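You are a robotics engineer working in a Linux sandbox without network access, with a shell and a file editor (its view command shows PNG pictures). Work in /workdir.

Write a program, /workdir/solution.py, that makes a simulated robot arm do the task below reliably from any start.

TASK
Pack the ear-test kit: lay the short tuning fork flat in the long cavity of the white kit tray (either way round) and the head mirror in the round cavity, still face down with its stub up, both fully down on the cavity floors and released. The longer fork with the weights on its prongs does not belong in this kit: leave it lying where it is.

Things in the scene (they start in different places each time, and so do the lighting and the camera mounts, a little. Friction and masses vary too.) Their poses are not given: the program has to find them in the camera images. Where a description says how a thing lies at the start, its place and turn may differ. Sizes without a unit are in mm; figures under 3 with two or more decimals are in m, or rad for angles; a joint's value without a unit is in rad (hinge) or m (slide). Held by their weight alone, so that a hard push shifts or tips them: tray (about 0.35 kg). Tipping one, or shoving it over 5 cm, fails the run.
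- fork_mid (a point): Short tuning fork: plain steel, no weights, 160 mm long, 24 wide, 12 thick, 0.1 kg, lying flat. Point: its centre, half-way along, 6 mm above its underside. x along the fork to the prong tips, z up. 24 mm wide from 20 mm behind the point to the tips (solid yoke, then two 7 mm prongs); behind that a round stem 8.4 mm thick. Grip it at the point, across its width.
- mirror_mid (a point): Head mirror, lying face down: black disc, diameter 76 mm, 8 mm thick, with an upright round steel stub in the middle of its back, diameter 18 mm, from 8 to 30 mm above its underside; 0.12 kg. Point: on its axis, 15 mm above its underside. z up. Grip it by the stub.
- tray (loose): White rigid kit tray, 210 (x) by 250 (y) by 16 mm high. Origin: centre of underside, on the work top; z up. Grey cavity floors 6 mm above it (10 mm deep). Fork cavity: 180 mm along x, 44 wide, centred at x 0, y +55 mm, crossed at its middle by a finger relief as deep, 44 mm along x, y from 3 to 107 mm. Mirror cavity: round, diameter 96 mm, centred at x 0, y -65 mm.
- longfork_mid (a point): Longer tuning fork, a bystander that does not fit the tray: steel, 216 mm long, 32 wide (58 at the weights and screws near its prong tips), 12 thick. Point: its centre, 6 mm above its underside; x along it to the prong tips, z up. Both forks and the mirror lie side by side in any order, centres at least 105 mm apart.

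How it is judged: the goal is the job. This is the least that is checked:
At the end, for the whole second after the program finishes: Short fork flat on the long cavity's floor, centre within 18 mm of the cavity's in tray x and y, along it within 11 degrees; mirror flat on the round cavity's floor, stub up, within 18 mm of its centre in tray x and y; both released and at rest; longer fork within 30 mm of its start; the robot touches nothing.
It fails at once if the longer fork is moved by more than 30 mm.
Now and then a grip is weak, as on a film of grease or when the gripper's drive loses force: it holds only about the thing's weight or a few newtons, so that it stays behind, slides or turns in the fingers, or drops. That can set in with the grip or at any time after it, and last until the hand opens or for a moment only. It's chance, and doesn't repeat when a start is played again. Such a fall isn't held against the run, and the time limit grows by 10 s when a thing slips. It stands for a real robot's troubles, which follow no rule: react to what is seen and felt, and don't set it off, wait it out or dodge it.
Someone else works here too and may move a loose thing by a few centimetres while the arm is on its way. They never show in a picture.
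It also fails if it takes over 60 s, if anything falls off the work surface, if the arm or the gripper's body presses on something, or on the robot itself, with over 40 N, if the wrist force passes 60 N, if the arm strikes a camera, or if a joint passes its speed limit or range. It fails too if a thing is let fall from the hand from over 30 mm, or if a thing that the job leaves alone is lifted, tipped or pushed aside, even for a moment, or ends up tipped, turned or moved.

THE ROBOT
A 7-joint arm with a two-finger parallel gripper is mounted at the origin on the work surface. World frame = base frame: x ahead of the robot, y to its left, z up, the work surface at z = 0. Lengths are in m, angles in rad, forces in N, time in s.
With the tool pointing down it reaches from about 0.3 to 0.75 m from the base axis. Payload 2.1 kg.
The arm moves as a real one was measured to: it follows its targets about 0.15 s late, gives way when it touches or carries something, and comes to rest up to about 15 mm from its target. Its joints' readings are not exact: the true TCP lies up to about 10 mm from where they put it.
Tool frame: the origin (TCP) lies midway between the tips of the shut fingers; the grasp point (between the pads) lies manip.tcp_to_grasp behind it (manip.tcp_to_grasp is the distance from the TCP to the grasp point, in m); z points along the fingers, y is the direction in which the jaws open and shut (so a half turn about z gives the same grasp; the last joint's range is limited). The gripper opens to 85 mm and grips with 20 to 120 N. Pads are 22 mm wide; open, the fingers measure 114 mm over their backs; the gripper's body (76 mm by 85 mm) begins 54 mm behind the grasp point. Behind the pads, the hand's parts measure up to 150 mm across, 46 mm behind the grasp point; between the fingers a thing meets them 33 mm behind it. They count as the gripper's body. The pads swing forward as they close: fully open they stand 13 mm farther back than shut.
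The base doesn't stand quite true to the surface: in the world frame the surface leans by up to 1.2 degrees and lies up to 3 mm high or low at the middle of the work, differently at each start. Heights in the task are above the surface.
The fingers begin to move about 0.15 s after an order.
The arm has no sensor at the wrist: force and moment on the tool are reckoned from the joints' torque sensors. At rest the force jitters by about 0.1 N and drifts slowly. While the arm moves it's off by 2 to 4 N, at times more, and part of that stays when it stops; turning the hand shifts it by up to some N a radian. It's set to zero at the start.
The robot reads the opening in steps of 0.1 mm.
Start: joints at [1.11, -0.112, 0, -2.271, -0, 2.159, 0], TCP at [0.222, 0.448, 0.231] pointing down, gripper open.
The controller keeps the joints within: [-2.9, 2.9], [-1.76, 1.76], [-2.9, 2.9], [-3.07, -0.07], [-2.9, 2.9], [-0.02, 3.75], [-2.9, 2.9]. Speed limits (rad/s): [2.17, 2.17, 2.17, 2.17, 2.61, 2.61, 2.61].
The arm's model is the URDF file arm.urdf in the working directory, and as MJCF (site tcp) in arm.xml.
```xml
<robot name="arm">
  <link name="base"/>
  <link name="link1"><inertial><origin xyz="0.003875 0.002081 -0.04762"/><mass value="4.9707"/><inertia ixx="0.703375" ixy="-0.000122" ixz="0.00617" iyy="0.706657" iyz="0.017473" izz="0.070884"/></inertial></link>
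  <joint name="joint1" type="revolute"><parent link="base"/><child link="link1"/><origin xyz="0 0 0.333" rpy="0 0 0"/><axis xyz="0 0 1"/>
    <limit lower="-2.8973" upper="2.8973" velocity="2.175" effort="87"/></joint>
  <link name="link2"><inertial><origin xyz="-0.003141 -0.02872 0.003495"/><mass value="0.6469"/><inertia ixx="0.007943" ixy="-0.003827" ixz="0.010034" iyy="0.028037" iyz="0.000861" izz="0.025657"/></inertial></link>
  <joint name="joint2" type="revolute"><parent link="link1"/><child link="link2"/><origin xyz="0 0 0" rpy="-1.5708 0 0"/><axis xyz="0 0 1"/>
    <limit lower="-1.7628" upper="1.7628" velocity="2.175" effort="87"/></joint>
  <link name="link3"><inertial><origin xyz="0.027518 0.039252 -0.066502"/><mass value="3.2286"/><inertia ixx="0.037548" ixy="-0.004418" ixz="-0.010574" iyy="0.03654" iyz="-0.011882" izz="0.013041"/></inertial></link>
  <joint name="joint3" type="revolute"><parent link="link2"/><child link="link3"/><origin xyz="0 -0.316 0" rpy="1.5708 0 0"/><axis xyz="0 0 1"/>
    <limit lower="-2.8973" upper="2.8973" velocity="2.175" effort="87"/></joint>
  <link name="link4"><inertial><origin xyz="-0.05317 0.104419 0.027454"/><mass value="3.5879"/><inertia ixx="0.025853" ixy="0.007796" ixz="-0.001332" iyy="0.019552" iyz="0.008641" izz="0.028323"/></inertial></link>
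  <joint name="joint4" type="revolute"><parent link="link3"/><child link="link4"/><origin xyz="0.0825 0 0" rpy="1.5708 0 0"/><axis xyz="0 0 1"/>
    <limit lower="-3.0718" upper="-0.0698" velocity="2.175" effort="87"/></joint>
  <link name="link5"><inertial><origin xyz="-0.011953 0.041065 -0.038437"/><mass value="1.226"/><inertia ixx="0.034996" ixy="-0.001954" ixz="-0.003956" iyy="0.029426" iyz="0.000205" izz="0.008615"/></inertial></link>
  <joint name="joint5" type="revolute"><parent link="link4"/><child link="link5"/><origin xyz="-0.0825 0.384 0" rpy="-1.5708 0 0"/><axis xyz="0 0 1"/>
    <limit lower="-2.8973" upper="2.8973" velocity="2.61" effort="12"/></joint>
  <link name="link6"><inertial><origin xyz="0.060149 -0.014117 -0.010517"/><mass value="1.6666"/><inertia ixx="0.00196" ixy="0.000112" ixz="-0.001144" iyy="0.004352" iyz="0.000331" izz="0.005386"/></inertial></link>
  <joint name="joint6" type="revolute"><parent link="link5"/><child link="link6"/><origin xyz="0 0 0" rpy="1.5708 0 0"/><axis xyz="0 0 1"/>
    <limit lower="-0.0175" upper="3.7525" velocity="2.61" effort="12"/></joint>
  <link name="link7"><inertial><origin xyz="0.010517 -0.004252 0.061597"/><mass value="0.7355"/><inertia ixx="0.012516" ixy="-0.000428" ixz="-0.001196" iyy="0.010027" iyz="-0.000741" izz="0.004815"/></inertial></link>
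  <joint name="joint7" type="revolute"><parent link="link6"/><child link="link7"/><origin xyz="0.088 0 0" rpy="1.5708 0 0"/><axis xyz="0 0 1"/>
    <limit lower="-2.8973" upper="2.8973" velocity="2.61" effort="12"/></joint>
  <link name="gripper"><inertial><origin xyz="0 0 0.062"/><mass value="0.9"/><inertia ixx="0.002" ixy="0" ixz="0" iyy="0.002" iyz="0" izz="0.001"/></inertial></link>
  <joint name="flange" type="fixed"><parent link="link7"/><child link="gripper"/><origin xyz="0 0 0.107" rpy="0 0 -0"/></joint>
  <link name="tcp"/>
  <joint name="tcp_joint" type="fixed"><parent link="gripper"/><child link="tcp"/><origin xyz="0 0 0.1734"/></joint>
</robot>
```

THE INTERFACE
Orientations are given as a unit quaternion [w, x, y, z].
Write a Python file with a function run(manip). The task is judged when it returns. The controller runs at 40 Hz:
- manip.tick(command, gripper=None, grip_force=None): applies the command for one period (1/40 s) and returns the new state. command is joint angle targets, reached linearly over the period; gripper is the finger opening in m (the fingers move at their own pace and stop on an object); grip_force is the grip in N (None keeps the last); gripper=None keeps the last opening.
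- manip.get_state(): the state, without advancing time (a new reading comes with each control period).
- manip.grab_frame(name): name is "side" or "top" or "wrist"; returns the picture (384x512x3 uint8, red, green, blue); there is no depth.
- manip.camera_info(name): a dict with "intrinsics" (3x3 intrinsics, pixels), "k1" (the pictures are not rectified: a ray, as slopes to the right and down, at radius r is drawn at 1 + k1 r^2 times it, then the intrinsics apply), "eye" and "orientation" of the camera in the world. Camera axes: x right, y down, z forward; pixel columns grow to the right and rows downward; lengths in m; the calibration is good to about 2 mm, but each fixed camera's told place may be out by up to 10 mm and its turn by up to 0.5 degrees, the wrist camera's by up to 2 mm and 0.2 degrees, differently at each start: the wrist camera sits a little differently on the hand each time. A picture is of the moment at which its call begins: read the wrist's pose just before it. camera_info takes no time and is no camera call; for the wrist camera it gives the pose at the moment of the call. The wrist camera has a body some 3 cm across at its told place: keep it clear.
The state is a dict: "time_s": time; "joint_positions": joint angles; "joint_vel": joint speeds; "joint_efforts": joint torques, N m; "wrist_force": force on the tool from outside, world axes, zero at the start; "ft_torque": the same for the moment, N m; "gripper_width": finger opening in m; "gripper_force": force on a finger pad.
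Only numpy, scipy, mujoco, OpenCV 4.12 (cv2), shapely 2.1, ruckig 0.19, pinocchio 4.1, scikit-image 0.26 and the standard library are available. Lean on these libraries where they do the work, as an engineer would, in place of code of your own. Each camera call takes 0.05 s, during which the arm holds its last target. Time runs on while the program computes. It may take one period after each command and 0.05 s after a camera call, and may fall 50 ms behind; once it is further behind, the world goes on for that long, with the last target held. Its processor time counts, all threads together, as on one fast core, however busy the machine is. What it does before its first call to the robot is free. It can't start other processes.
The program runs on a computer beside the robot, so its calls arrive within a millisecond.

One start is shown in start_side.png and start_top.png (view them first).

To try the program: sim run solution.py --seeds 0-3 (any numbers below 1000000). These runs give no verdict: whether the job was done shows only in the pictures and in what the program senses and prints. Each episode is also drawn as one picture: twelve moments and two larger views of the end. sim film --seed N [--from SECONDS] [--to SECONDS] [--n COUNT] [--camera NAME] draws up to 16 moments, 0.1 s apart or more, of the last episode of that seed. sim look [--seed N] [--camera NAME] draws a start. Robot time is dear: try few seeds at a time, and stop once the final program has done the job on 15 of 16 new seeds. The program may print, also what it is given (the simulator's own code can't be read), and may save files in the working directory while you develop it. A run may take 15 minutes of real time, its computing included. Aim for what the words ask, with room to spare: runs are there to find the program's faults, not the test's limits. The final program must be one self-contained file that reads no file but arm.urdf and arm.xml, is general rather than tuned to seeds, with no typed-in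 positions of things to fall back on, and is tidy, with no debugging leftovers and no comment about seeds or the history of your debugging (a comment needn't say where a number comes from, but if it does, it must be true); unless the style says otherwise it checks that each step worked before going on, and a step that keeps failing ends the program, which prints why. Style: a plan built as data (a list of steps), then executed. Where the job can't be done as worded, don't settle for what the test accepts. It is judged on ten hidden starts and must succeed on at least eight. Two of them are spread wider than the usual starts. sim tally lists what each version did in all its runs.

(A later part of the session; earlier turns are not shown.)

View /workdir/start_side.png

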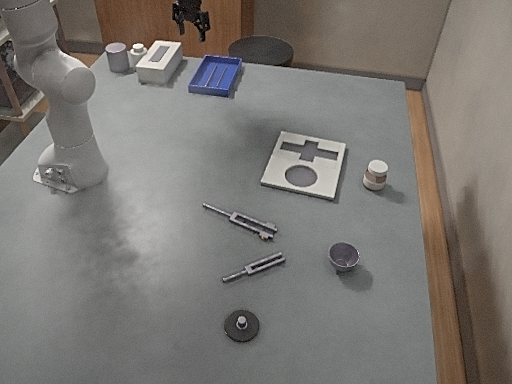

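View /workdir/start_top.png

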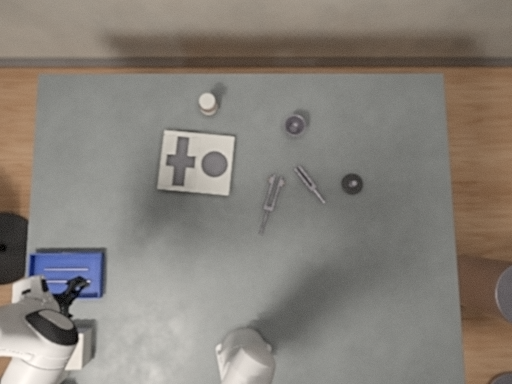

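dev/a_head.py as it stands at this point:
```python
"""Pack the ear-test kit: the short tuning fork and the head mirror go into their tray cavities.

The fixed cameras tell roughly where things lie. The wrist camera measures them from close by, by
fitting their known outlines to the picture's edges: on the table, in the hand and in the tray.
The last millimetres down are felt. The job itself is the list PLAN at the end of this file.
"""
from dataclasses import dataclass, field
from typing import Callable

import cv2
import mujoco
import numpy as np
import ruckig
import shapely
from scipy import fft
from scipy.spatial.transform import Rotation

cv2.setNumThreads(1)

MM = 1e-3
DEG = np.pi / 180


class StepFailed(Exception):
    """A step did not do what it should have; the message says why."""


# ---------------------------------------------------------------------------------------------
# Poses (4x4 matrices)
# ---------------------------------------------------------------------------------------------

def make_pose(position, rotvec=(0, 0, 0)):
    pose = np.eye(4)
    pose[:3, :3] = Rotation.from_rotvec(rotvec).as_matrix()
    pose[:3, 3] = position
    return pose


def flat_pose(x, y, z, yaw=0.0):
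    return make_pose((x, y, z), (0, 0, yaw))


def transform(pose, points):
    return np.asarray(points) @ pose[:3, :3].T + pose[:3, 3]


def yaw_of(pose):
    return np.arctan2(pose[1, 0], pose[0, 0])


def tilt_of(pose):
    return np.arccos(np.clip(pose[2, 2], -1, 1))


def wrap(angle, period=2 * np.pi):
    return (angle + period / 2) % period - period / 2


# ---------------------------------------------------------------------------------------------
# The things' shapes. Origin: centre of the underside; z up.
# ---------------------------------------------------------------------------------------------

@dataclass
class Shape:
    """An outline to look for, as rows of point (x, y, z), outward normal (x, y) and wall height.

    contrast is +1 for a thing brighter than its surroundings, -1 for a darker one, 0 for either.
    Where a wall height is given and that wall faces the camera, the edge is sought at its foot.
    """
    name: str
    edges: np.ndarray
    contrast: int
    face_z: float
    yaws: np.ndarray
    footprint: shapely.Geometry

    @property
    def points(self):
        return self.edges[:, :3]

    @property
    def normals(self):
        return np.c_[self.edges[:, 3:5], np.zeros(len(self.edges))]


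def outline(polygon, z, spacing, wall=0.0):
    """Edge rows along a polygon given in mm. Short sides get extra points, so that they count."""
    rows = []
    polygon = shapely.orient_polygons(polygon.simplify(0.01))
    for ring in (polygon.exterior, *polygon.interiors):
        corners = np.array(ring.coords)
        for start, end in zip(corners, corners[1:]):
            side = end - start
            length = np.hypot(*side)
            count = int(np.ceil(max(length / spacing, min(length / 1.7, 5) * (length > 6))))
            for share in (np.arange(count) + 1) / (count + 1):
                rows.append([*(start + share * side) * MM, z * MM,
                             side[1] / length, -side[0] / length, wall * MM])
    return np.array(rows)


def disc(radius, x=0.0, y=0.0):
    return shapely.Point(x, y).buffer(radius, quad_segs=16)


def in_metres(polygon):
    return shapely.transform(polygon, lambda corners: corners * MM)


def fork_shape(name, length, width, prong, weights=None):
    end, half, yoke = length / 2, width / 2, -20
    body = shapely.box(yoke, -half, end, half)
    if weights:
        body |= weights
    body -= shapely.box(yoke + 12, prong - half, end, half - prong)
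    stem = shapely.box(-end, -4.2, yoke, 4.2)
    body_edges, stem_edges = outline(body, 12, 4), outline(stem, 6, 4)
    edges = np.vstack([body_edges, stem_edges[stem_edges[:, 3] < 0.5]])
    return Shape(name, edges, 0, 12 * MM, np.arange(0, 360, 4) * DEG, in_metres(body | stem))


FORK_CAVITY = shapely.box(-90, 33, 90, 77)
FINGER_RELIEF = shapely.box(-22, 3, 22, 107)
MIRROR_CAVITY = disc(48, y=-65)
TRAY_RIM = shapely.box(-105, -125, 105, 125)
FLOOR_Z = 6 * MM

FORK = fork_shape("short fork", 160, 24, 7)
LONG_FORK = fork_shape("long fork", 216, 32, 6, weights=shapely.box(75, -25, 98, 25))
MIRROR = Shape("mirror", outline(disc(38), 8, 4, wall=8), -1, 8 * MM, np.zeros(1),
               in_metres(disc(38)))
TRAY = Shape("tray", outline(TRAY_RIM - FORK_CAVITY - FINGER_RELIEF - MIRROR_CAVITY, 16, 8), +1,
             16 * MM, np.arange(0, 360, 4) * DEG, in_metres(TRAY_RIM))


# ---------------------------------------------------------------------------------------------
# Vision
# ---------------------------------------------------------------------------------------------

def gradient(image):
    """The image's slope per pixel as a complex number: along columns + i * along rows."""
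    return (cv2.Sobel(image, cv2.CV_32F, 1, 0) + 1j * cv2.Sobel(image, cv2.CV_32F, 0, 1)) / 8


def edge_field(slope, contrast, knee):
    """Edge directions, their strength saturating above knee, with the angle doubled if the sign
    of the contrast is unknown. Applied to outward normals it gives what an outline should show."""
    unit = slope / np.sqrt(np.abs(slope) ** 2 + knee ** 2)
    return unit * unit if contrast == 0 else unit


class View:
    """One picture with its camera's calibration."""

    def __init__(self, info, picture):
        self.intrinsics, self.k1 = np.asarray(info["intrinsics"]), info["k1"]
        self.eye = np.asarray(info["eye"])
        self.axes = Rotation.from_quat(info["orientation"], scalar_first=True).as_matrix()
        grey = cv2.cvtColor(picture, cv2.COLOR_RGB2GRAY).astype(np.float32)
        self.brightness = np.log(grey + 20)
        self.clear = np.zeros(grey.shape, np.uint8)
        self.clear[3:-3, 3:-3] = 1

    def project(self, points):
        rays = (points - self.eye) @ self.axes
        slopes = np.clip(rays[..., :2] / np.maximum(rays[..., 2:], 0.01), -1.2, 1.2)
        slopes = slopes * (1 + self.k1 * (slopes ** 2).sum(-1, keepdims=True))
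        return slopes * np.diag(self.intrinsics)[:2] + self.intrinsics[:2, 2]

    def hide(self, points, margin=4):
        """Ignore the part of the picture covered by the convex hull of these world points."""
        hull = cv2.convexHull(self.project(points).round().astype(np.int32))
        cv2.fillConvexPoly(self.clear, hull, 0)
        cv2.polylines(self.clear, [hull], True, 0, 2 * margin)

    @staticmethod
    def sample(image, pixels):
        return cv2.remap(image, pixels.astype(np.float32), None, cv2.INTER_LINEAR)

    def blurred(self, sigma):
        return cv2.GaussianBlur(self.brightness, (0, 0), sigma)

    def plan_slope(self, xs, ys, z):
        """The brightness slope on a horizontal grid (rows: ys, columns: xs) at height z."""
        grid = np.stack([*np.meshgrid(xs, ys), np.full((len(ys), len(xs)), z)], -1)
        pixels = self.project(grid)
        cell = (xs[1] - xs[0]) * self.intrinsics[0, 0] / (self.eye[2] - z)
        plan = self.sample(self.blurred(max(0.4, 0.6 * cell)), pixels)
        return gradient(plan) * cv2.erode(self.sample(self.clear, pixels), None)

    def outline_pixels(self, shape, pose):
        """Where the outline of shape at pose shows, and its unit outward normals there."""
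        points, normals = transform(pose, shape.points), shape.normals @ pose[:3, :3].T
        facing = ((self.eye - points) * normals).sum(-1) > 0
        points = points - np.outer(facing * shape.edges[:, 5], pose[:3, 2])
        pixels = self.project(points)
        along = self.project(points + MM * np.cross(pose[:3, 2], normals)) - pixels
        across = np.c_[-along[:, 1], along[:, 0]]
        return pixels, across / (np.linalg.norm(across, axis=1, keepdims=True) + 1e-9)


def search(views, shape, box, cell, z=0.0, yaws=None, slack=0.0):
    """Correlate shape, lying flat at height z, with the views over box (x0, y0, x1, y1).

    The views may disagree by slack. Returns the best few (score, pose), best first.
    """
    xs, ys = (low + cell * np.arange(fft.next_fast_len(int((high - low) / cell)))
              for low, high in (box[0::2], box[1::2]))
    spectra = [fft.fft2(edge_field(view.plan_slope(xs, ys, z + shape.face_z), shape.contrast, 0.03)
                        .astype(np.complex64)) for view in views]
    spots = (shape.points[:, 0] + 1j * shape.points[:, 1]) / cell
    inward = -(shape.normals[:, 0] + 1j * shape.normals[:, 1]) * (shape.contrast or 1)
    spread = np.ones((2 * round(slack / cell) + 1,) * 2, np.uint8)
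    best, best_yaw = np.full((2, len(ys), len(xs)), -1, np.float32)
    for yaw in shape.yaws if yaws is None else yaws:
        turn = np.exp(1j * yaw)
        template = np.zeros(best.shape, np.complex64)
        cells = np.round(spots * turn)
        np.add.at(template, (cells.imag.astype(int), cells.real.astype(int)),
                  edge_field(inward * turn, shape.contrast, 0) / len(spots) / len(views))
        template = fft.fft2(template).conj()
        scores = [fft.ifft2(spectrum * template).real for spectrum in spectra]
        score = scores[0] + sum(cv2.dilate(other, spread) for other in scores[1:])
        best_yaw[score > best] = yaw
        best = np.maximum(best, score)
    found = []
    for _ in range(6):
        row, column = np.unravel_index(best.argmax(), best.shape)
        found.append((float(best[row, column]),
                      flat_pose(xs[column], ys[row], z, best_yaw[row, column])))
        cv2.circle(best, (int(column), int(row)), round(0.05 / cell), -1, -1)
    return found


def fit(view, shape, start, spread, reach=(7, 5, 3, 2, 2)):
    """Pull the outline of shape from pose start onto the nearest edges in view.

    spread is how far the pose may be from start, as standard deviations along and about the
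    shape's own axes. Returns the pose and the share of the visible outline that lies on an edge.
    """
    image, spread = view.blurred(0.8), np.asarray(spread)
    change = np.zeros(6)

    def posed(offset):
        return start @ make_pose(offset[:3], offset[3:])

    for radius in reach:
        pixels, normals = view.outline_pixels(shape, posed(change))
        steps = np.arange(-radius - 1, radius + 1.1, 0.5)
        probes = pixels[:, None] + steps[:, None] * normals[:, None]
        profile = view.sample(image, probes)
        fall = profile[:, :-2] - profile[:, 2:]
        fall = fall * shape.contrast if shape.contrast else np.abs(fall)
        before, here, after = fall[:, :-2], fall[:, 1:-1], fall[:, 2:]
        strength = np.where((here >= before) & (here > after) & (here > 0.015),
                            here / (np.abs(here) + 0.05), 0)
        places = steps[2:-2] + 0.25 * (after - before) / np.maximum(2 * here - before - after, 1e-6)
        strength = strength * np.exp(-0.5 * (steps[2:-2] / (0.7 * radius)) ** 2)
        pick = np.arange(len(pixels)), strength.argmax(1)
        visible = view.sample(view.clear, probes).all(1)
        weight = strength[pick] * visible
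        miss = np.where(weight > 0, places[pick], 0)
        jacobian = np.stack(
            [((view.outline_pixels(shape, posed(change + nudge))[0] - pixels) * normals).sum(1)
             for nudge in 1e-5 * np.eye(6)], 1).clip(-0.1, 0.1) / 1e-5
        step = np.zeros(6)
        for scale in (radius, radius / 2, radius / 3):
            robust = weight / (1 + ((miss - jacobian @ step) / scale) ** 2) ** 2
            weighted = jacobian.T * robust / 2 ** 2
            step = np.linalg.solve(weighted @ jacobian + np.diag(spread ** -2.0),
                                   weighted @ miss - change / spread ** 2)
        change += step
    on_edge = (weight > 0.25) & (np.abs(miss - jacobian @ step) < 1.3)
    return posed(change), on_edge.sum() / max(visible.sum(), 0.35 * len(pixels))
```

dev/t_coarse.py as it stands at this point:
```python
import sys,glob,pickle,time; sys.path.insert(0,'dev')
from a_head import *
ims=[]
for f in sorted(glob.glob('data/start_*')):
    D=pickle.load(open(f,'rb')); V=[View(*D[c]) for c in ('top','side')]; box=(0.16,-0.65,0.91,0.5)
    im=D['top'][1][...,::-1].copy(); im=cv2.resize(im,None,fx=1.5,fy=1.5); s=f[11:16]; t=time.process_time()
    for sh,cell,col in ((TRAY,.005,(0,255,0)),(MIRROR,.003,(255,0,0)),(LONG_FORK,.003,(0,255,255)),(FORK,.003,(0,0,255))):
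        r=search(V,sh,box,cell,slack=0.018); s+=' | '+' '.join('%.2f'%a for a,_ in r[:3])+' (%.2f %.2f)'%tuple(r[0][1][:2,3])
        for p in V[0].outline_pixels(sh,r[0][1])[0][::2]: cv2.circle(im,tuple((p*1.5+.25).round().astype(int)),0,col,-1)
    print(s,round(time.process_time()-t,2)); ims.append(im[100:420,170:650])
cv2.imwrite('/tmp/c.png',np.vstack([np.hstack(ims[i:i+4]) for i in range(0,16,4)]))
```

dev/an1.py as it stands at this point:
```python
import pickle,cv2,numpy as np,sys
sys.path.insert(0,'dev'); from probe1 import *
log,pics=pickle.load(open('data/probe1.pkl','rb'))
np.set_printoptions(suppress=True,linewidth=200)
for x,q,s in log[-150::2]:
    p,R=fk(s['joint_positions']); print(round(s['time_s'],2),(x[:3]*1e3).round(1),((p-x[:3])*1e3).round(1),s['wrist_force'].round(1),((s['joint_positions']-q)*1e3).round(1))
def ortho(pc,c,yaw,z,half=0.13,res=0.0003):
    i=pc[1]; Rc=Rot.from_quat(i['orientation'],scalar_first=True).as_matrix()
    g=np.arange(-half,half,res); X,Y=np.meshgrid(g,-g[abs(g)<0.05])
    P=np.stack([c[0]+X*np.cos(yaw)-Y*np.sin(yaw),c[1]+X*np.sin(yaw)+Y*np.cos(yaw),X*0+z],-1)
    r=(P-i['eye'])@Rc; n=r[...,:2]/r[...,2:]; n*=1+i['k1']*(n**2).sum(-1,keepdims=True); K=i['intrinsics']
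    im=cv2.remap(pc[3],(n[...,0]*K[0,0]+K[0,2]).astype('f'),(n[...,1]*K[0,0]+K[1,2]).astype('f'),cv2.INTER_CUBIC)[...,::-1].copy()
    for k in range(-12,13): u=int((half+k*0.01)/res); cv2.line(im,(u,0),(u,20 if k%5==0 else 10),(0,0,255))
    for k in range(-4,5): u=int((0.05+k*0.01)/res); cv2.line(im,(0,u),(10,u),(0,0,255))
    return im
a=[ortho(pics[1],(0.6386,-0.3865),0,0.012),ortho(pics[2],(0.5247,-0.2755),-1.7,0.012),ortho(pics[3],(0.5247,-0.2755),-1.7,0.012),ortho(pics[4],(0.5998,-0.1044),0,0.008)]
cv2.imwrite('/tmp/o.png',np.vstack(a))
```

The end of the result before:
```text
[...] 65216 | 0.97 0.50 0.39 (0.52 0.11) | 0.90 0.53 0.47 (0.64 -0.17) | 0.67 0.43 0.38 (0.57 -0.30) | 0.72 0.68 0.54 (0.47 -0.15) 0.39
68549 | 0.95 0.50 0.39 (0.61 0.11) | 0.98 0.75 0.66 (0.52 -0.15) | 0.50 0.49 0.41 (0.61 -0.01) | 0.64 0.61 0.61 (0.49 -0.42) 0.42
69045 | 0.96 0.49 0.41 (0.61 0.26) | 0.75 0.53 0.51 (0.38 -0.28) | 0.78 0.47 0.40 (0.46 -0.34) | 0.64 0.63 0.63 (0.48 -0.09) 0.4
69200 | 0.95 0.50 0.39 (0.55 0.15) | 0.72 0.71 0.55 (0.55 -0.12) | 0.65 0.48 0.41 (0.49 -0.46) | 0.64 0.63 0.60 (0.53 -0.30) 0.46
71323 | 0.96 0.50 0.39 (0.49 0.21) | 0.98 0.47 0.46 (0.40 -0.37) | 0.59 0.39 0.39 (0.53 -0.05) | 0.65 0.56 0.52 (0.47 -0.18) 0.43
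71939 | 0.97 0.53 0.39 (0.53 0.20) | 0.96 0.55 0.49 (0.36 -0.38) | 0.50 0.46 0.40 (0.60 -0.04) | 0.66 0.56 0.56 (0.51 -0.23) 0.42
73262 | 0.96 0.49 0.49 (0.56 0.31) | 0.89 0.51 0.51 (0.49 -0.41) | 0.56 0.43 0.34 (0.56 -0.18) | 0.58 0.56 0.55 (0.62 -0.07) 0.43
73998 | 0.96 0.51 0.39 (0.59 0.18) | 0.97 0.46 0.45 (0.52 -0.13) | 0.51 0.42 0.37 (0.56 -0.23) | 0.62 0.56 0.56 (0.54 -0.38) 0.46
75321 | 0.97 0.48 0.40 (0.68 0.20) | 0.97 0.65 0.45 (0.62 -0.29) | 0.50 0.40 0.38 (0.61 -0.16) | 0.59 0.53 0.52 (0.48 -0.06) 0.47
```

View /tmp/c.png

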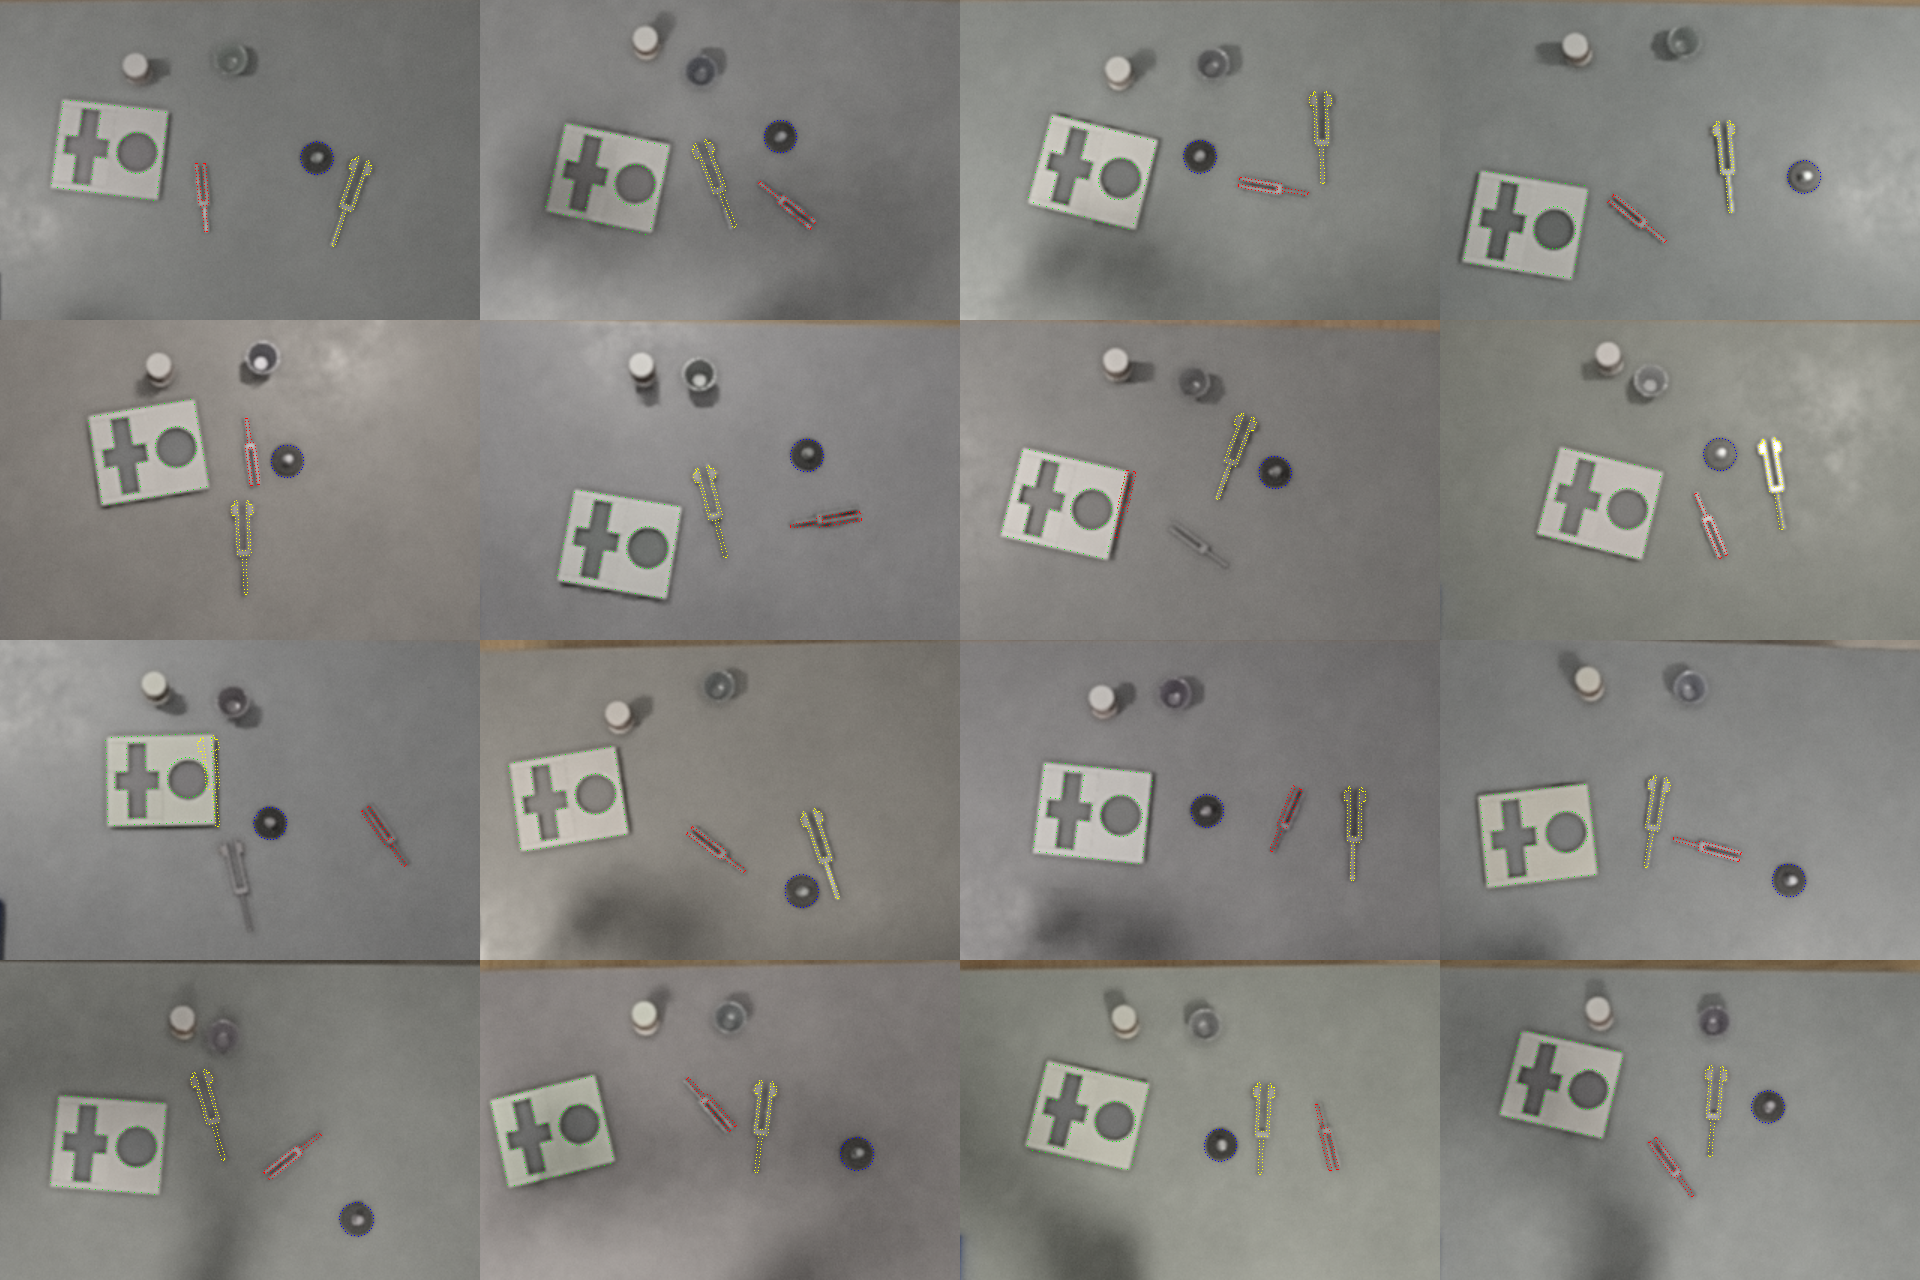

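```bash
cd /workdir; python - <<'E'
s=open('dev/a_head.py').read()
s=s.replace('''    stem = shapely.box(-end, -4.2, yoke, 4.2)
    body_edges, stem_edges = outline(body, 12, 4), outline(stem, 6, 4)
    edges = np.vstack([body_edges, stem_edges[stem_edges[:, 3] < 0.5]])
''','''    stem = shapely.box(-end, -4.2, yoke, 4.2)
    stem_sides, stem_end = outline(stem, 6, 4), outline(stem, 10, 4)
    edges = np.vstack([outline(body, 12, 4), stem_sides[np.abs(stem_sides[:, 3]) < 0.5],
                       stem_end[stem_end[:, 3] < -0.5]])
''')
s=s.replace('''MIRROR = Shape("mirror", outline(disc(38), 8, 4, wall=8), -1, 8 * MM, np.zeros(1),
               in_metres(disc(38)))
''','''MIRROR_AFAR = Shape("mirror", outline(disc(38), 8, 4, wall=8), -1, 8 * MM, np.zeros(1),
                    in_metres(disc(38)))
# From close by the stub shows as well, and glare can make the disc brighter than the table.
MIRROR = replace(MIRROR_AFAR, contrast=0,
                 edges=np.vstack([MIRROR_AFAR.edges, outline(disc(9).simplify(0.1), 30, 4)]))
''')
s=s.replace('from dataclasses import dataclass, field','from collections import Counter\nfrom dataclasses import dataclass, replace\nfrom itertools import product')
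s=s.replace('''        return np.c_[self.edges[:, 3:5], np.zeros(len(self.edges))]
''','''        return np.c_[self.edges[:, 3:5], np.zeros(len(self.edges))]

    def hull(self, pose):
        """World points whose convex hull holds the thing."""
        return transform(pose, np.vstack([self.points, self.points * [1, 1, 0]]))
''')
s=s.replace('''        return np.c_[self.edges[:, 3:5], np.zeros(len(self.edges))]
''','''        return np.c_[self.edges[:, 3:5], np.zeros(len(self.edges))]
''')
s=s.replace('''    yaws: np.ndarray
    footprint: shapely.Geometry
''','''    yaws: np.ndarray
''').replace(', in_metres(body | stem))',')').replace(''', np.zeros(1),
                    in_metres(disc(38)))''',', np.zeros(1))').replace(', in_metres(TRAY_RIM))',')').replace('''def in_metres(polygon):
    return shapely.transform(polygon, lambda corners: corners * MM)


''','')
s=s.replace('@dataclass\nclass Shape','@dataclass(eq=False)\nclass Shape')
s=s.replace('''    spots = (shape.points[:, 0] + 1j * shape.points[:, 1]) / cell
    inward = -(shape.normals[:, 0] + 1j * shape.normals[:, 1]) * (shape.contrast or 1)
''','''    x, y, _, out_x, out_y, _ = shape.edges[shape.points[:, 2] <= shape.face_z].T
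    spots, uphill = (x + 1j * y) / cell, -(out_x + 1j * out_y) * (shape.contrast or 1)
''').replace('edge_field(inward * turn','edge_field(uphill * turn')
s=s.replace("    of the contrast is unknown. Applied to outward normals it gives what an outline should show.\"\"\"","    of the contrast is unknown.\"\"\"")
s=s.replace('''def fit(view''','''def rank(view, shape, poses):
    """Sort poses of shape by how well its outline then matches the edges in view, best first."""
    edges = edge_field(gradient(view.blurred(1.8)), 0, 0.02) * view.clear
    edges = np.dstack([edges.real, edges.imag]).astype(np.float32)
    turns = poses[:, :3, :3].transpose(0, 2, 1)
    points = shape.points @ turns + poses[:, None, :3, 3]
    pixels = view.project(points)
    along = view.project(points + MM * np.cross([0, 0, 1], shape.normals) @ turns) - pixels
    wanted = edge_field(1j * along[..., 0] - along[..., 1], 0, 1e-6)
    seen = view.sample(edges, pixels)
    return poses[np.argsort(-(seen[..., 0] * wanted.real + seen[..., 1] * wanted.imag).sum(1))]


def fit(view''')
s+='''

def best_fit(view, shape, starts, spread):
    return max((fit(view, shape, start, spread) for start in starts), key=lambda result: result[1])


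# ---------------------------------------------------------------------------------------------
# The arm
# ---------------------------------------------------------------------------------------------

PERIOD = 1 / 40
SPEED_LIMITS = np.array([2.17] * 4 + [2.61] * 3)
PLANAR_JOINTS = [0, 1, 3, 5, 6]   # all that a tool pointing straight down needs
REACH = (0.28, 0.80)
FULLY_OPEN = 85 * MM
EMPTY_WIDTH = 3 * MM


def tool_pose(place):
    """The pose of the tool pointing down at place (x, y, z, yaw)."""
    return flat_pose(*place) @ np.diag([1.0, -1, -1, 1])


def pad_setback(width):
    """How far the fingertips stand behind the TCP at this opening."""
    return 13 * MM * (width / FULLY_OPEN) ** 3


def handy_yaw(position, yaw):
    """Of yaw and its half turn, the one that turns the wrist less at this position."""
    azimuth = np.arctan2(position[1], position[0])
    return azimuth + wrap(yaw - azimuth, np.pi)


class Arm:
    """Moves the tool, pointing down, between places (x, y, z, yaw) and takes the pictures."""

    def __init__(self, manip):
        self.model = mujoco.MjModel.from_xml_path("arm.xml")
        self.data = mujoco.MjData(self.model)
        self.manip = manip
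        self.state = manip.get_state()
        self.joints = np.array(self.state["joint_positions"])
        self.joints[[2, 4]] = 0
        self.lagged, self.expected, self.trim = self.joints.copy(), self.joints.copy(), np.zeros(7)
        self.place = self.measured_place()
        self.opening, self.grip_force = FULLY_OPEN, None

    def forward(self, joints):
        self.data.qpos[:] = joints
        mujoco.mj_kinematics(self.model, self.data)
        pose = np.eye(4)
        pose[:3, :3], pose[:3, 3] = self.data.site_xmat[0].reshape(3, 3), self.data.site_xpos[0]
        return pose

    def inverse(self, place, joints):
        goal, joints, jacobian = tool_pose(place), joints.copy(), np.zeros((6, 7))
        for _ in range(20):
            pose = self.forward(joints)
            error = np.r_[goal[:3, 3] - pose[:3, 3],
                          Rotation.from_matrix(goal[:3, :3] @ pose[:3, :3].T).as_rotvec()]
            if np.abs(error).max() < 3e-5:
                if np.all(np.clip(joints, *(self.model.jnt_range + [0.06, -0.06]).T) == joints):
                    return joints
                break
            mujoco.mj_comPos(self.model, self.data)
            mujoco.mj_jacSite(self.model, self.data, jacobian[:3], jacobian[3:], 0)
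            step = np.linalg.lstsq(jacobian[:, PLANAR_JOINTS], error)[0]
            joints[PLANAR_JOINTS] += np.clip(step, -0.3, 0.3)
        raise StepFailed(f"{np.round(place, 3)} is out of the arm's reach")

    @property
    def tool(self):
        return self.forward(self.state["joint_positions"])

    @property
    def width(self):
        return self.state["gripper_width"]

    def measured_place(self):
        tool = self.tool
        azimuth = np.arctan2(tool[1, 3], tool[0, 3])
        return np.r_[tool[:3, 3], azimuth + wrap(yaw_of(tool) - azimuth)]

    def tick(self, place=None, learn=True):
        """One control period. Joint friction is trimmed out by comparing the joints with where a
        merely late arm would be; the gains are low, as the delay makes high ones oscillate."""
        if place is not None:
            self.joints, self.place = self.inverse(place, self.joints), np.array(place)
        error = self.expected - self.state["joint_positions"]
        self.lagged += 0.3 * (self.joints - self.lagged)
        advance = 0.22 * (self.lagged - self.expected)
        self.expected += advance
        if learn:
            calm = 1 / (1 + (np.abs(advance).max() / PERIOD / 0.3) ** 2)
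            self.trim = np.clip(self.trim + 2.8 * PERIOD * calm * np.clip(error, -0.02, 0.02),
                                -0.05, 0.05)
        self.state = self.manip.tick(self.joints + 0.45 * error + self.trim,
                                     gripper=self.opening, grip_force=self.grip_force)

    def move(self, goal, speed=0.45, abort=None):
        """Go to goal in a straight line, braking early if abort() says so."""
        start, way = self.place, np.asarray(goal) - self.place
        path = [self.joints]
        for share in np.arange(1, 9) / 8:
            path.append(self.inverse(start + share * way, path[-1]))
        joint_time = (8 * np.abs(np.diff(path, axis=0)) / SPEED_LIMITS).max()
        length = np.linalg.norm(way[:3]) + 1e-4
        planner, now, soon = (ruckig.Ruckig(1, PERIOD), ruckig.InputParameter(1),
                              ruckig.OutputParameter(1))
        now.target_position = [1.0]
        now.max_velocity = [1 / max(length / speed, joint_time / 0.65)]
        now.max_acceleration = [1 / max(length / 1.3, joint_time / 2)]
        now.max_jerk = [8 * now.max_acceleration[0]]
        running = True
        while running:
            if abort and abort():
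                now.control_interface = ruckig.ControlInterface.Velocity
            running = planner.update(now, soon) == ruckig.Result.Working
            soon.pass_to_input(now)
            self.tick(start + min(soon.new_position[0], 1) * way)

    def rise_to(self, z, **options):
        if self.place[2] < z:
            self.move([*self.place[:2], z, self.place[3]], **options)

    def settle(self, tolerance=1.5 * MM, patience=0.9):
        """Wait until the tool is at its place and nearly still."""
        for _ in range(round(patience / PERIOD)):
            miss = (self.measured_place() - self.place) * [1, 1, 1, 0.1]
            if np.abs(miss).max() < tolerance and np.abs(self.state["joint_vel"]).max() < 0.06:
                return
            self.tick()

    def touch_down(self, expected_z, lowest_z, drift=None):
        """Go down until something stops the tool, slowest around expected_z, where it should.

        drift(z) gives x and y on the way. Returns the height reached and whether it touched.
        """
        place, speed = self.place.copy(), 0.0
        unloaded = self.state["wrist_force"][2]
        heights = [self.tool[2, 3]] * 3
        touched, waited = False, 0.0
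        while not touched and waited < 0.3:
            speed = min(speed + 0.4 * PERIOD, np.clip(2.5 * (place[2] - expected_z), 0.022, 0.065))
            place[2] = max(place[2] - speed * PERIOD, lowest_z)
            waited += PERIOD * (place[2] == lowest_z)
            if drift:
                place[:2] = drift(place[2])
            self.tick(place)
            heights.append(self.tool[2, 3])
            force = self.state["wrist_force"][2] - unloaded
            stalled = heights[-2] - heights[-1] < 0.3 * speed * PERIOD
            touched = force > 16 or (force > 6 and stalled)
        place[2] = heights[-1]
        self.joints, self.place = self.inverse(place, self.joints), place
        self.lagged, self.expected = self.joints.copy(), self.joints.copy()
        return heights[-1], touched

    def set_fingers(self, opening, force=None):
        """Order the fingers and wait until they have stopped."""
        self.opening, self.grip_force = opening, force
        widths = []
        while len(widths) < 12 or (np.ptp(widths[-4:]) > 0.25 * MM and len(widths) < 80):
            self.tick(learn=False)
            widths.append(self.width)

    def view(self, camera):
        return View(self.manip.camera_info(camera), self.manip.grab_frame(camera))

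    def wrist_view(self):
        """The wrist camera's view without the fingers, and the tool's pose when it was taken."""
        self.state = self.manip.get_state()
        tool, view = self.tool, self.view("wrist")
        gap, tip = self.width / 2, -pad_setback(self.width)
        pad = [(-12 * MM, 12 * MM), (gap, gap + 16 * MM), (tip - 45 * MM, tip)]
        links = [(-20 * MM, 20 * MM), (gap - 2 * MM, 80 * MM), (-90 * MM, tip - 38 * MM)]
        for box, side in product((pad, links), (1, -1)):
            view.hide(transform(tool, np.array(list(product(*box))) * [1, side, 1]))
        return view, tool


# ---------------------------------------------------------------------------------------------
# The job
# ---------------------------------------------------------------------------------------------

@dataclass(eq=False)
class Item:
    """A thing to pack. Heights are above its underside."""
    shape: Shape
    grip_width: float
    opening: float         # of the fingers, coming down around it and letting it go
    touch_z: float         # what the open fingertips meet: the table, or the mirror's disc
    grip_z: float          # of the fingertips when gripping
    carry_z: float         # above the table; the fork clears everything even if it swings down
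    cavity: shapely.Geometry
    is_round: bool

    @property
    def name(self):
        return self.shape.name

    def seat(self, tray):
        """Its pose when packed in a tray at this pose."""
        centre = self.cavity.centroid
        return tray @ flat_pose(centre.x * MM, centre.y * MM, FLOOR_Z)


SHORT_FORK = Item(FORK, grip_width=24 * MM, opening=42 * MM, touch_z=0, grip_z=1.5 * MM,
                  carry_z=115 * MM, cavity=FORK_CAVITY, is_round=False)
HEAD_MIRROR = Item(MIRROR, grip_width=18 * MM, opening=42 * MM, touch_z=8 * MM, grip_z=12 * MM,
                   carry_z=65 * MM, cavity=MIRROR_CAVITY, is_round=True)

WORK_AREA = (0.16, -0.65, 0.91, 0.55)
HOVER_Z = 105 * MM
GRIP_FORCE = 50
GENTLE_GRIP_FORCE = 20
SURE = 0.6                 # share of an outline that must lie on edges for a fit to be believed
LYING = (10 * MM, 10 * MM, 10 * MM, 1.5 * DEG, 1.5 * DEG, 6 * DEG)
HELD = (5 * MM, 2 * MM, 3 * MM, 1 * DEG, 4 * DEG, 1.5 * DEG)


def distance(pose, other):
    return np.linalg.norm(pose[:2, 3] - other[:2, 3])


class Job:
    """What is known of the scene, and the actions that the plan's steps name."""

    def __init__(self, manip):
        self.arm = Arm(manip)
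        self.home = self.arm.place
        self.tray = None           # its pose
        self.guesses = {}          # item: poses at which to look for it, likeliest first
        self.lying = {}            # item: its pose when last measured on the table or tray
        self.in_hand = None        # pose of the gripped item in the tool frame
        self.packed = set()
        self.blocked = Counter()   # item: how often the fingers came down on something

    # Seeing

    def spot(self, view, shape, guess, heights=(0,), radius=0.07):
        """Measure shape lying within radius of guess, at any turn. None if it isn't there."""
        half = np.abs(shape.points[:, :2]).max() + radius
        box = (*guess[:2, 3] - half, *guess[:2, 3] + half)
        cell = 3 * MM if shape is TRAY else 1.5 * MM
        found = [hit for height in heights
                 for hit in search([view], shape, box, cell, guess[2, 3] + height)[:2]]
        starts = [pose for _, pose in sorted(found, key=lambda hit: -hit[0])[:4]]
        pose, quality = best_fit(view, shape, starts, LYING)
        return pose if quality >= SURE else None

    def spot_tray(self, view):
        tray = self.spot(view, TRAY, self.tray, heights=(-8 * MM, 0, 8 * MM))
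        if tray is None:
            raise StepFailed("the tray is not to be seen where it was")
        self.tray = tray

    def spot_in_hand(self, item, view, tool):
        """Measure the gripped item, which may have slid or swung between the pads. Returns
        whether it was seen; if not, the last measurement stands."""
        upright = np.diag([1.0, -1, -1, 1]) @ flat_pose(0, 0, 0, np.pi * (self.in_hand[0, 0] < 0))
        pitches = np.arange(-15, 16, 5) if item.is_round else np.arange(-64, 65, 4)
        grip_point = flat_pose(0, 0, -item.grip_z - 5 * MM)
        swings = np.array([upright @ make_pose((0, 0, 5 * MM), (0, pitch * DEG, 0)) @ grip_point
                           for pitch in pitches])
        slides = np.array([flat_pose(x, 0, -z) for x, z in
                           product(np.arange(-24, 25, 3) * MM, np.array([0, 4, 8]) * MM)])
        poses = tool @ (swings[:, None] @ slides).reshape(-1, 4, 4)
        starts = [tool @ self.in_hand, *rank(view, item.shape, poses)[:4]]
        pose, quality = best_fit(view, item.shape, starts, HELD)
        if quality >= SURE:
            self.in_hand = np.linalg.inv(tool) @ pose
        return quality >= SURE

    def swing(self):
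        """How far the gripped item has swung from level, about the axis of the jaws."""
        return np.arctan2(self.in_hand[0, 2], -self.in_hand[2, 2])

    def misfit(self, item, pose):
        """Why item at pose is not packed, or None if it is."""
        in_tray = np.linalg.inv(self.tray) @ pose
        rim = shapely.MultiPoint(transform(in_tray, item.shape.points)[:, :2] / MM)
        if not item.cavity.buffer(2.5).contains(rim):
            return "is not inside its cavity"
        if abs(in_tray[2, 3] - FLOOR_Z) > 6 * MM or tilt_of(in_tray) > 5 * DEG:
            return "is not flat on its cavity's floor"
        return None

    # Handling

    def tool_yaw(self, item, pose):
        """The tool's yaw for gripping item at pose; a round thing needs no turning on its way."""
        return handy_yaw(pose[:3, 3], yaw_of(self.tray if item.is_round else pose))

    def hover(self, pose, yaw, height=HOVER_Z):
        """Go where the wrist camera has pose in the middle of its view."""
        x, y = transform(flat_pose(*pose[:3, 3], yaw), (-20 * MM, 0, 0))[:2]
        self.arm.rise_to(pose[2, 3] + 0.6 * height)
        self.arm.opening = FULLY_OPEN
        self.arm.move([x, y, pose[2, 3] + height, yaw])
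        self.arm.settle(10 * MM)

    def carry_to(self, item, place, speed=0.45):
        """Move with item in the hand, and note where it fell if the fingers lose it."""
        arm, last_held = self.arm, [self.arm.tool]

        def lost():
            if arm.width > item.grip_width - 2 * MM:
                last_held.append(arm.tool)
            return arm.width < EMPTY_WIDTH

        arm.move(place, speed, abort=lost)
        arm.settle(4 * MM)
        if lost():
            fell = last_held[-1] @ self.in_hand
            self.guesses[item] = [flat_pose(*fell[:2, 3], self.tray[2, 3], yaw_of(fell))]
            self.in_hand = None
            raise StepFailed(f"the {item.name} slipped out of the fingers")

    def landing(self, item, goal):
        """The tool's place when the gripped item lies flat at goal, and how high above that the
        item's low end first touches if it has swung."""
        pivot = flat_pose(0, 0, -5 * MM)
        level = pivot @ make_pose((0, 0, 0), (0, self.swing(), 0)) @ np.linalg.inv(pivot)
        held = level @ self.in_hand
        yaw = self.tool_yaw(item, goal)
        if not item.is_round:
            yaw += wrap(np.arctan2(held[1, 0], held[0, 0]), np.pi)
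        offset = transform(tool_pose((0, 0, 0, yaw)), held[:3, 3])
        dip = np.abs(item.shape.points[:, 0]).max() * abs(np.sin(self.swing()))
        return np.r_[goal[:3, 3] - offset, yaw], dip

    def approach(self, item, goal):
        """Hold item just clear above goal. Returns its landing place and the way down to it.

        A swung item comes down with its low end on the spot where that end belongs; the tool then
        follows an arc about that end, so that the item turns level between the pads."""
        place, dip = self.landing(item, goal)
        arm_length = np.abs(item.shape.points[:, 0]).max()
        low_side = np.sign(self.swing()) * np.array([np.cos(place[3]), np.sin(place[3])])

        def drift(z):
            height = np.clip(z - place[2], 0, dip)
            return place[:2] + low_side * (arm_length - np.sqrt(arm_length ** 2 - height ** 2))

        z = place[2] + dip + 32 * MM
        self.carry_to(item, [*drift(z), z, place[3]])
        return place, drift

    def set_down(self, place, drift):
        """Lower the gripped item until it rests. Returns how far above place that was."""
        if abs(self.swing()) > 6 * DEG:
            self.arm.grip_force = GENTLE_GRIP_FORCE
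        height, _ = self.arm.touch_down(place[2], place[2] - 15 * MM, drift)
        return height - place[2]

    def let_go(self, item):
        self.arm.set_fingers(item.opening)
        self.in_hand = None
        self.arm.rise_to(self.arm.place[2] + 16 * MM, speed=0.04)

    def put_back(self, item):
        """Return a badly gripped item to where it was picked up."""
        goal, arm = self.lying[item], self.arm
        place, dip = self.landing(item, goal)
        if np.linalg.norm(arm.place[:2] - place[:2]) > 30 * MM:
            z = self.tray[2, 3] + item.carry_z + item.grip_z
            arm.rise_to(z)
            self.carry_to(item, [*place[:2], z, place[3]])
        self.set_down(*self.approach(item, goal))
        self.let_go(item)

    # The plan's actions. Each checks its own outcome and raises StepFailed if that is wrong.

    def survey(self, _=None):
        """Find everything roughly with the fixed cameras, the arm being out of their way."""
        if self.tray is not None:
            self.arm.rise_to(HOVER_Z)
            self.arm.move(self.home)
        views = [self.arm.view("top"), self.arm.view("side")]
        seen = {}
        for shape in (TRAY, MIRROR_AFAR, LONG_FORK, FORK):
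            hits = search(views, shape, WORK_AREA, (5 if shape is TRAY else 3) * MM, slack=27 * MM)
            seen[shape] = [pose for score, pose in hits
                           if score > 0.35 and REACH[0] < np.hypot(*pose[:2, 3]) < REACH[1]][:3]
            if seen[shape]:
                for view in views:
                    view.hide(shape.hull(seen[shape][0]))
        if not seen[TRAY]:
            raise StepFailed("the fixed cameras don't show the tray within reach")
        self.tray = seen[TRAY][0]
        self.guesses = {SHORT_FORK: seen[FORK] + seen[LONG_FORK][:1],
                        HEAD_MIRROR: seen[MIRROR_AFAR]}

    def find(self, item):
        """With an empty hand, go over item and measure where it lies."""
        if self.in_hand is not None:
            self.put_back(item)
        if not self.guesses[item]:
            self.survey()
        guesses, self.guesses[item] = self.guesses[item], []
        for guess in guesses:
            self.hover(guess, self.tool_yaw(item, guess))
            view, _ = self.arm.wrist_view()
            pose = self.spot(view, item.shape, guess, np.array([-8, 0, 8, 16]) * MM, radius=0.09)
            if pose is not None:
                self.lying[item], self.guesses[item] = pose, [pose]
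                return
        raise StepFailed(f"the {item.name} is not where it was expected")

    def grasp(self, item):
        """Line up just above item, feel for the surface beside it and close the fingers."""
        arm = self.arm
        opening = item.opening - 7 * MM * (self.blocked[item] % 2)
        for _ in range(4):
            pose = self.lying[item]
            target = transform(pose, (0, 0, item.grip_z + 5 * MM))
            place = np.r_[target[:2], pose[2, 3] + 45 * MM, self.tool_yaw(item, pose)]
            place[3] = arm.place[3] + wrap(place[3] - arm.place[3], np.pi)
            arm.opening = opening
            arm.move(place)
            arm.settle(3 * MM)
            again = self.spot(arm.wrist_view()[0], item.shape, pose, radius=0.05)
            if again is None:
                raise StepFailed(f"the {item.name} is no longer under the hand")
            self.lying[item], self.guesses[item] = again, [again]
            turned = abs(wrap(self.tool_yaw(item, again) - place[3], np.pi))
            if distance(again, pose) < 4 * MM and turned < 3 * DEG:
                break
        else:
            raise StepFailed(f"the {item.name} does not keep still")

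        pose = self.lying[item]
        target = transform(pose, (0, 0, item.grip_z + 5 * MM))
        place[3] += wrap(self.tool_yaw(item, pose) - place[3], np.pi)
        arm.move([*target[:2], place[2] - 3 * MM, place[3]])
        expected = pose[2, 3] + item.touch_z - pad_setback(opening)
        height, touched = arm.touch_down(expected, expected - 9 * MM)
        if height > expected + 6.5 * MM:
            self.blocked[item] += 1
            raise StepFailed(f"the fingers met something beside the {item.name}")
        underside = pose[2, 3] + (height - expected if touched else 0)
        arm.move([*arm.place[:2], underside + item.grip_z, arm.place[3]])
        arm.settle(1.2 * MM)

        arm.set_fingers(0, GRIP_FORCE)
        width, force = arm.width, arm.state["gripper_force"]
        if abs(width - item.grip_width) > 3 * MM or force < 0.4 * GRIP_FORCE:
            self.let_go(item)
            raise StepFailed(f"poor grip on the {item.name}: {width / MM:.1f} mm, {force:.0f} N")
        yaw = arm.place[3] if item.is_round else yaw_of(pose)
        self.lying[item] = flat_pose(*pose[:2, 3], underside, yaw)
        self.in_hand = np.linalg.inv(arm.tool) @ self.lying[item]

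    def lift(self, item):
        """Lift item a little, see that it has come along unchanged, and take it up."""
        arm, gripped = self.arm, self.in_hand
        self.carry_to(item, arm.place + [0, 0, 25 * MM, 0], speed=0.06)
        self.spot_in_hand(item, *arm.wrist_view())
        slid = np.linalg.norm(self.in_hand[:3, 3] - gripped[:3, 3])
        if slid > 8 * MM or abs(self.swing()) > 10 * DEG:
            raise StepFailed(f"the {item.name} slid or turned in the fingers")
        z = self.tray[2, 3] + item.carry_z + item.grip_z
        self.carry_to(item, [*arm.place[:2], z, arm.place[3]])

    def carry(self, item):
        """Take item over its cavity."""
        seat = item.seat(self.tray)
        z = self.tray[2, 3] + item.carry_z + item.grip_z
        self.arm.rise_to(z)
        self.carry_to(item, [*seat[:2, 3], z, self.tool_yaw(item, seat)])

    def aim(self, item):
        """Measure the item in the hand and the tray in one picture. Returns the item's goal."""
        view, tool = self.arm.wrist_view()
        self.spot_in_hand(item, view, tool)
        view.hide(item.shape.hull(tool @ self.in_hand))
        self.spot_tray(view)
        if item.is_round:
            return item.seat(self.tray)
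        # An off-centre grip shares out the room at the fork's ends and beside the fingers.
        off_centre = np.linalg.inv(self.in_hand)[0, 3] * np.sign(self.in_hand[0, 0])
        if abs(off_centre) > 12 * MM or abs(self.arm.width - item.grip_width) > 3 * MM:
            raise StepFailed(f"the {item.name} has slid too far in the fingers")
        seat = item.seat(self.tray)
        along = np.sign(np.cos(self.tool_yaw(item, seat) - yaw_of(seat)))
        return seat @ flat_pose(-along * off_centre / 2, 0, 0)

    def lower(self, item):
        """Line item up just above its cavity and lower it onto the floor."""
        goal = self.aim(item)
        for _ in range(4):
            before, _ = self.approach(item, goal)
            goal = self.aim(item)
            place, _ = self.landing(item, goal)
            if np.abs((place - before) * [1, 1, 0.5, 0.08]).max() < 4 * MM:
                break
        else:
            raise StepFailed("the tray or the grip does not keep still")
        above = self.set_down(*self.approach(item, goal))
        self.guesses[item] = [goal]
        if above > 6.5 * MM:
            self.arm.rise_to(self.arm.place[2] + 20 * MM, speed=0.05)
            raise StepFailed(f"the {item.name} came to rest {above / MM:.0f} mm above the floor")

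    def release(self, item):
        self.let_go(item)
        if self.arm.width < item.opening - 5 * MM:
            raise StepFailed("the fingers did not open")

    def inspect(self, item):
        """Look at the tray from above: item must lie in its cavity."""
        self.packed.discard(item)
        self.hover(self.tray, handy_yaw(self.tray[:3, 3], yaw_of(self.tray)), HOVER_Z + 25 * MM)
        view, _ = self.arm.wrist_view()
        self.spot_tray(view)
        seat = item.seat(self.tray)
        pose = self.spot(view, item.shape, seat, heights=(0, 8 * MM), radius=0.05)
        self.guesses[item] = [seat if pose is None else pose]
        fault = "is not to be seen in the tray" if pose is None else self.misfit(item, pose)
        if fault:
            raise StepFailed(f"the {item.name} {fault}")
        self.packed.add(item)


# ---------------------------------------------------------------------------------------------
# The plan
# ---------------------------------------------------------------------------------------------

@dataclass(frozen=True)
class Step:
    action: Callable
    item: Item | None
    fallback: Callable     # if the step fails, go back to this action for the same item


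def packing(item):
    return [
        Step(Job.find, item, fallback=Job.find),
        Step(Job.grasp, item, fallback=Job.find),
        Step(Job.lift, item, fallback=Job.find),
        Step(Job.carry, item, fallback=Job.find),
        Step(Job.lower, item, fallback=Job.find),
        Step(Job.release, item, fallback=Job.release),
        Step(Job.inspect, item, fallback=Job.find),
    ]


PLAN = [
    Step(Job.survey, None, fallback=Job.survey),
    *packing(SHORT_FORK),
    *packing(HEAD_MIRROR),
    Step(Job.inspect, SHORT_FORK, fallback=Job.find),
]
MAX_FAILURES = 4


def run(manip):
    job, failures, index = Job(manip), Counter(), 0
    while index < len(PLAN):
        step = PLAN[index]
        try:
            if step.item not in job.packed or step.action is Job.inspect:
                step.action(job, step.item)
            index += 1
        except StepFailed as reason:
            failures[step] += 1
            print(f"{job.arm.state['time_s']:.1f} s: {step.action.__name__} failed: {reason}")
            if failures[step] == MAX_FAILURES:
                print(f"Giving up: {step.action.__name__} has failed {MAX_FAILURES} times.")
                return
            index = [(s.action, s.item) for s in PLAN].index((step.fallback, step.item))
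    print("The short fork and the mirror were both seen lying in their cavities.")
'''
open('solution.py','w').write(s)
E
cat > dev/t_coarse.py <<'E'
import sys,glob,pickle,time; sys.path.insert(0,'.')
from solution import *
for f in sorted(glob.glob('data/start_*')):
    D=pickle.load(open(f,'rb')); V=[View(*D[c]) for c in ('top','side')]; s=f[11:16]; t=time.process_time()
    for sh,cell in ((TRAY,.005),(MIRROR_AFAR,.003),(LONG_FORK,.003),(FORK,.003)):
        r=search(V,sh,WORK_AREA,cell,slack=0.027); s+=' | '+' '.join('%.2f'%a for a,_ in r[:3])+' (%.3f %.3f)'%tuple(r[0][1][:2,3])
        for v in V: v.hide(sh.hull(r[0][1]))
    print(s,round(time.process_time()-t,2))
log,pics=pickle.load(open('data/probe1.pkl','rb'))
for p,sh,g in zip(pics,(TRAY,LONG_FORK,FORK,FORK,MIRROR,MIRROR),((.564,.139),(.64,-.39),(.525,-.276),(.525,-.276),(.6,-.1),(.6,-.1))):
    t=time.process_time(); v=View(p[1],p[3]); r=Job.spot(None,v,sh,flat_pose(*g,0),(-.008,0,.008)); print(p[0],(r[:3,3]*1e3).round(1),np.degrees([yaw_of(r),tilt_of(r)]).round(1),fit(v,sh,r,LYING)[1],time.process_time()-t)
E
python dev/t_coarse.py
```

```text
56617 | 0.96 0.53 0.50 (0.620 0.220) | 0.73 0.65 0.61 (0.595 -0.266) | 0.68 0.45 0.44 (0.490 -0.338) | 0.74 0.61 0.50 (0.505 0.001) 0.46
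60764 | 0.95 0.48 0.46 (0.515 0.160) | 0.96 0.76 0.56 (0.625 -0.245) | 0.56 0.43 0.38 (0.508 -0.098) | 0.70 0.60 0.49 (0.466 -0.260) 0.45
62071 | 0.96 0.50 0.46 (0.565 0.145) | 0.94 0.71 0.61 (0.598 -0.104) | 0.67 0.41 0.40 (0.640 -0.386) | 0.74 0.61 0.52 (0.523 -0.272) 0.44
62560 | 0.96 0.50 0.47 (0.435 0.255) | 0.95 0.54 0.48 (0.547 -0.389) | 0.70 0.40 0.39 (0.571 -0.206) | 0.68 0.51 0.48 (0.445 0.001) 0.47
63143 | 0.97 0.50 0.50 (0.625 0.120) | 0.97 0.57 0.56 (0.613 -0.206) | 0.52 0.39 0.36 (0.409 -0.107) | 0.70 0.49 0.44 (0.634 -0.119) 0.46
64609 | 0.97 0.51 0.46 (0.435 0.150) | 0.97 0.63 0.61 (0.652 -0.278) | 0.48 0.44 0.37 (0.514 -0.065) | 0.72 0.53 0.52 (0.499 -0.320) 0.44
64610 | 0.96 0.51 0.39 (0.535 0.215) | 0.94 0.70 0.60 (0.616 -0.284) | 0.70 0.41 0.40 (0.652 -0.182) | 0.61 0.61 0.47 (0.250 0.478) 0.45
65216 | 0.97 0.50 0.39 (0.520 0.110) | 0.90 0.54 0.53 (0.640 -0.170) | 0.67 0.43 0.39 (0.571 -0.299) | 0.72 0.53 0.44 (0.472 -0.146) 0.45
68549 | 0.95 0.50 0.39 (0.615 0.110) | 0.98 0.77 0.72 (0.517 -0.152) | 0.49 0.40 0.40 (0.370 -0.086) | 0.64 0.55 0.49 (0.490 -0.419) 0.47
69045 | 0.96 0.52 0.49 (0.610 0.260) | 0.75 0.58 0.54 (0.379 -0.281) | 0.78 0.45 0.40 (0.463 -0.335) | 0.64 0.60 0.49 (0.478 -0.086) 0.45
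69200 | 0.95 0.51 0.50 (0.550 0.145) | 0.72 0.72 0.56 (0.820 -0.062) | 0.65 0.44 0.43 (0.490 -0.455) | 0.64 0.59 0.50 (0.526 -0.296) 0.43
71323 | 0.96 0.50 0.39 (0.495 0.210) | 0.98 0.47 0.46 (0.403 -0.374) | 0.59 0.39 0.33 (0.532 -0.053) | 0.65 0.50 0.48 (0.475 -0.179) 0.42
71939 | 0.97 0.53 0.44 (0.530 0.200) | 0.96 0.55 0.49 (0.364 -0.377) | 0.50 0.37 0.34 (0.601 -0.038) | 0.66 0.52 0.48 (0.511 -0.230) 0.4
73262 | 0.96 0.52 0.49 (0.560 0.305) | 0.94 0.57 0.56 (0.493 -0.404) | 0.59 0.39 0.38 (0.562 -0.185) | 0.62 0.59 0.48 (0.613 -0.059) 0.43
73998 | 0.96 0.51 0.50 (0.590 0.180) | 0.97 0.49 0.48 (0.520 -0.131) | 0.51 0.35 0.32 (0.559 -0.230) | 0.62 0.49 0.45 (0.538 -0.377) 0.45
75321 | 0.97 0.48 0.40 (0.675 0.200) | 0.97 0.73 0.53 (0.625 -0.287) | 0.50 0.33 0.30 (0.613 -0.158) | 0.59 0.46 0.42 (0.478 -0.062) 0.46
tray [565.7 130.7   9.2] [-12.9   0.8] 0.9881422924901185 0.10092432999999978
long [ 638.4 -401.8   -2.2] [0.5 0.3] 0.897196261682243 0.2051941899999985
fork15 [ 515.2 -285.1   -2. ] [80.6  0.1] 0.82 0.1505912699999996
fork8 [ 515.8 -283.4   -2.9] [80.8  0.5] 0.78 0.15017864000000003
mirror12 [ 598.9 -115.3    1.3] [-0.   0.4] 0.9270833333333334 0.030096459999999325
mirror6 [ 598.9 -113.7    2.1] [-0.   0.1] 0.8854166666666666 0.030452800000000835
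```

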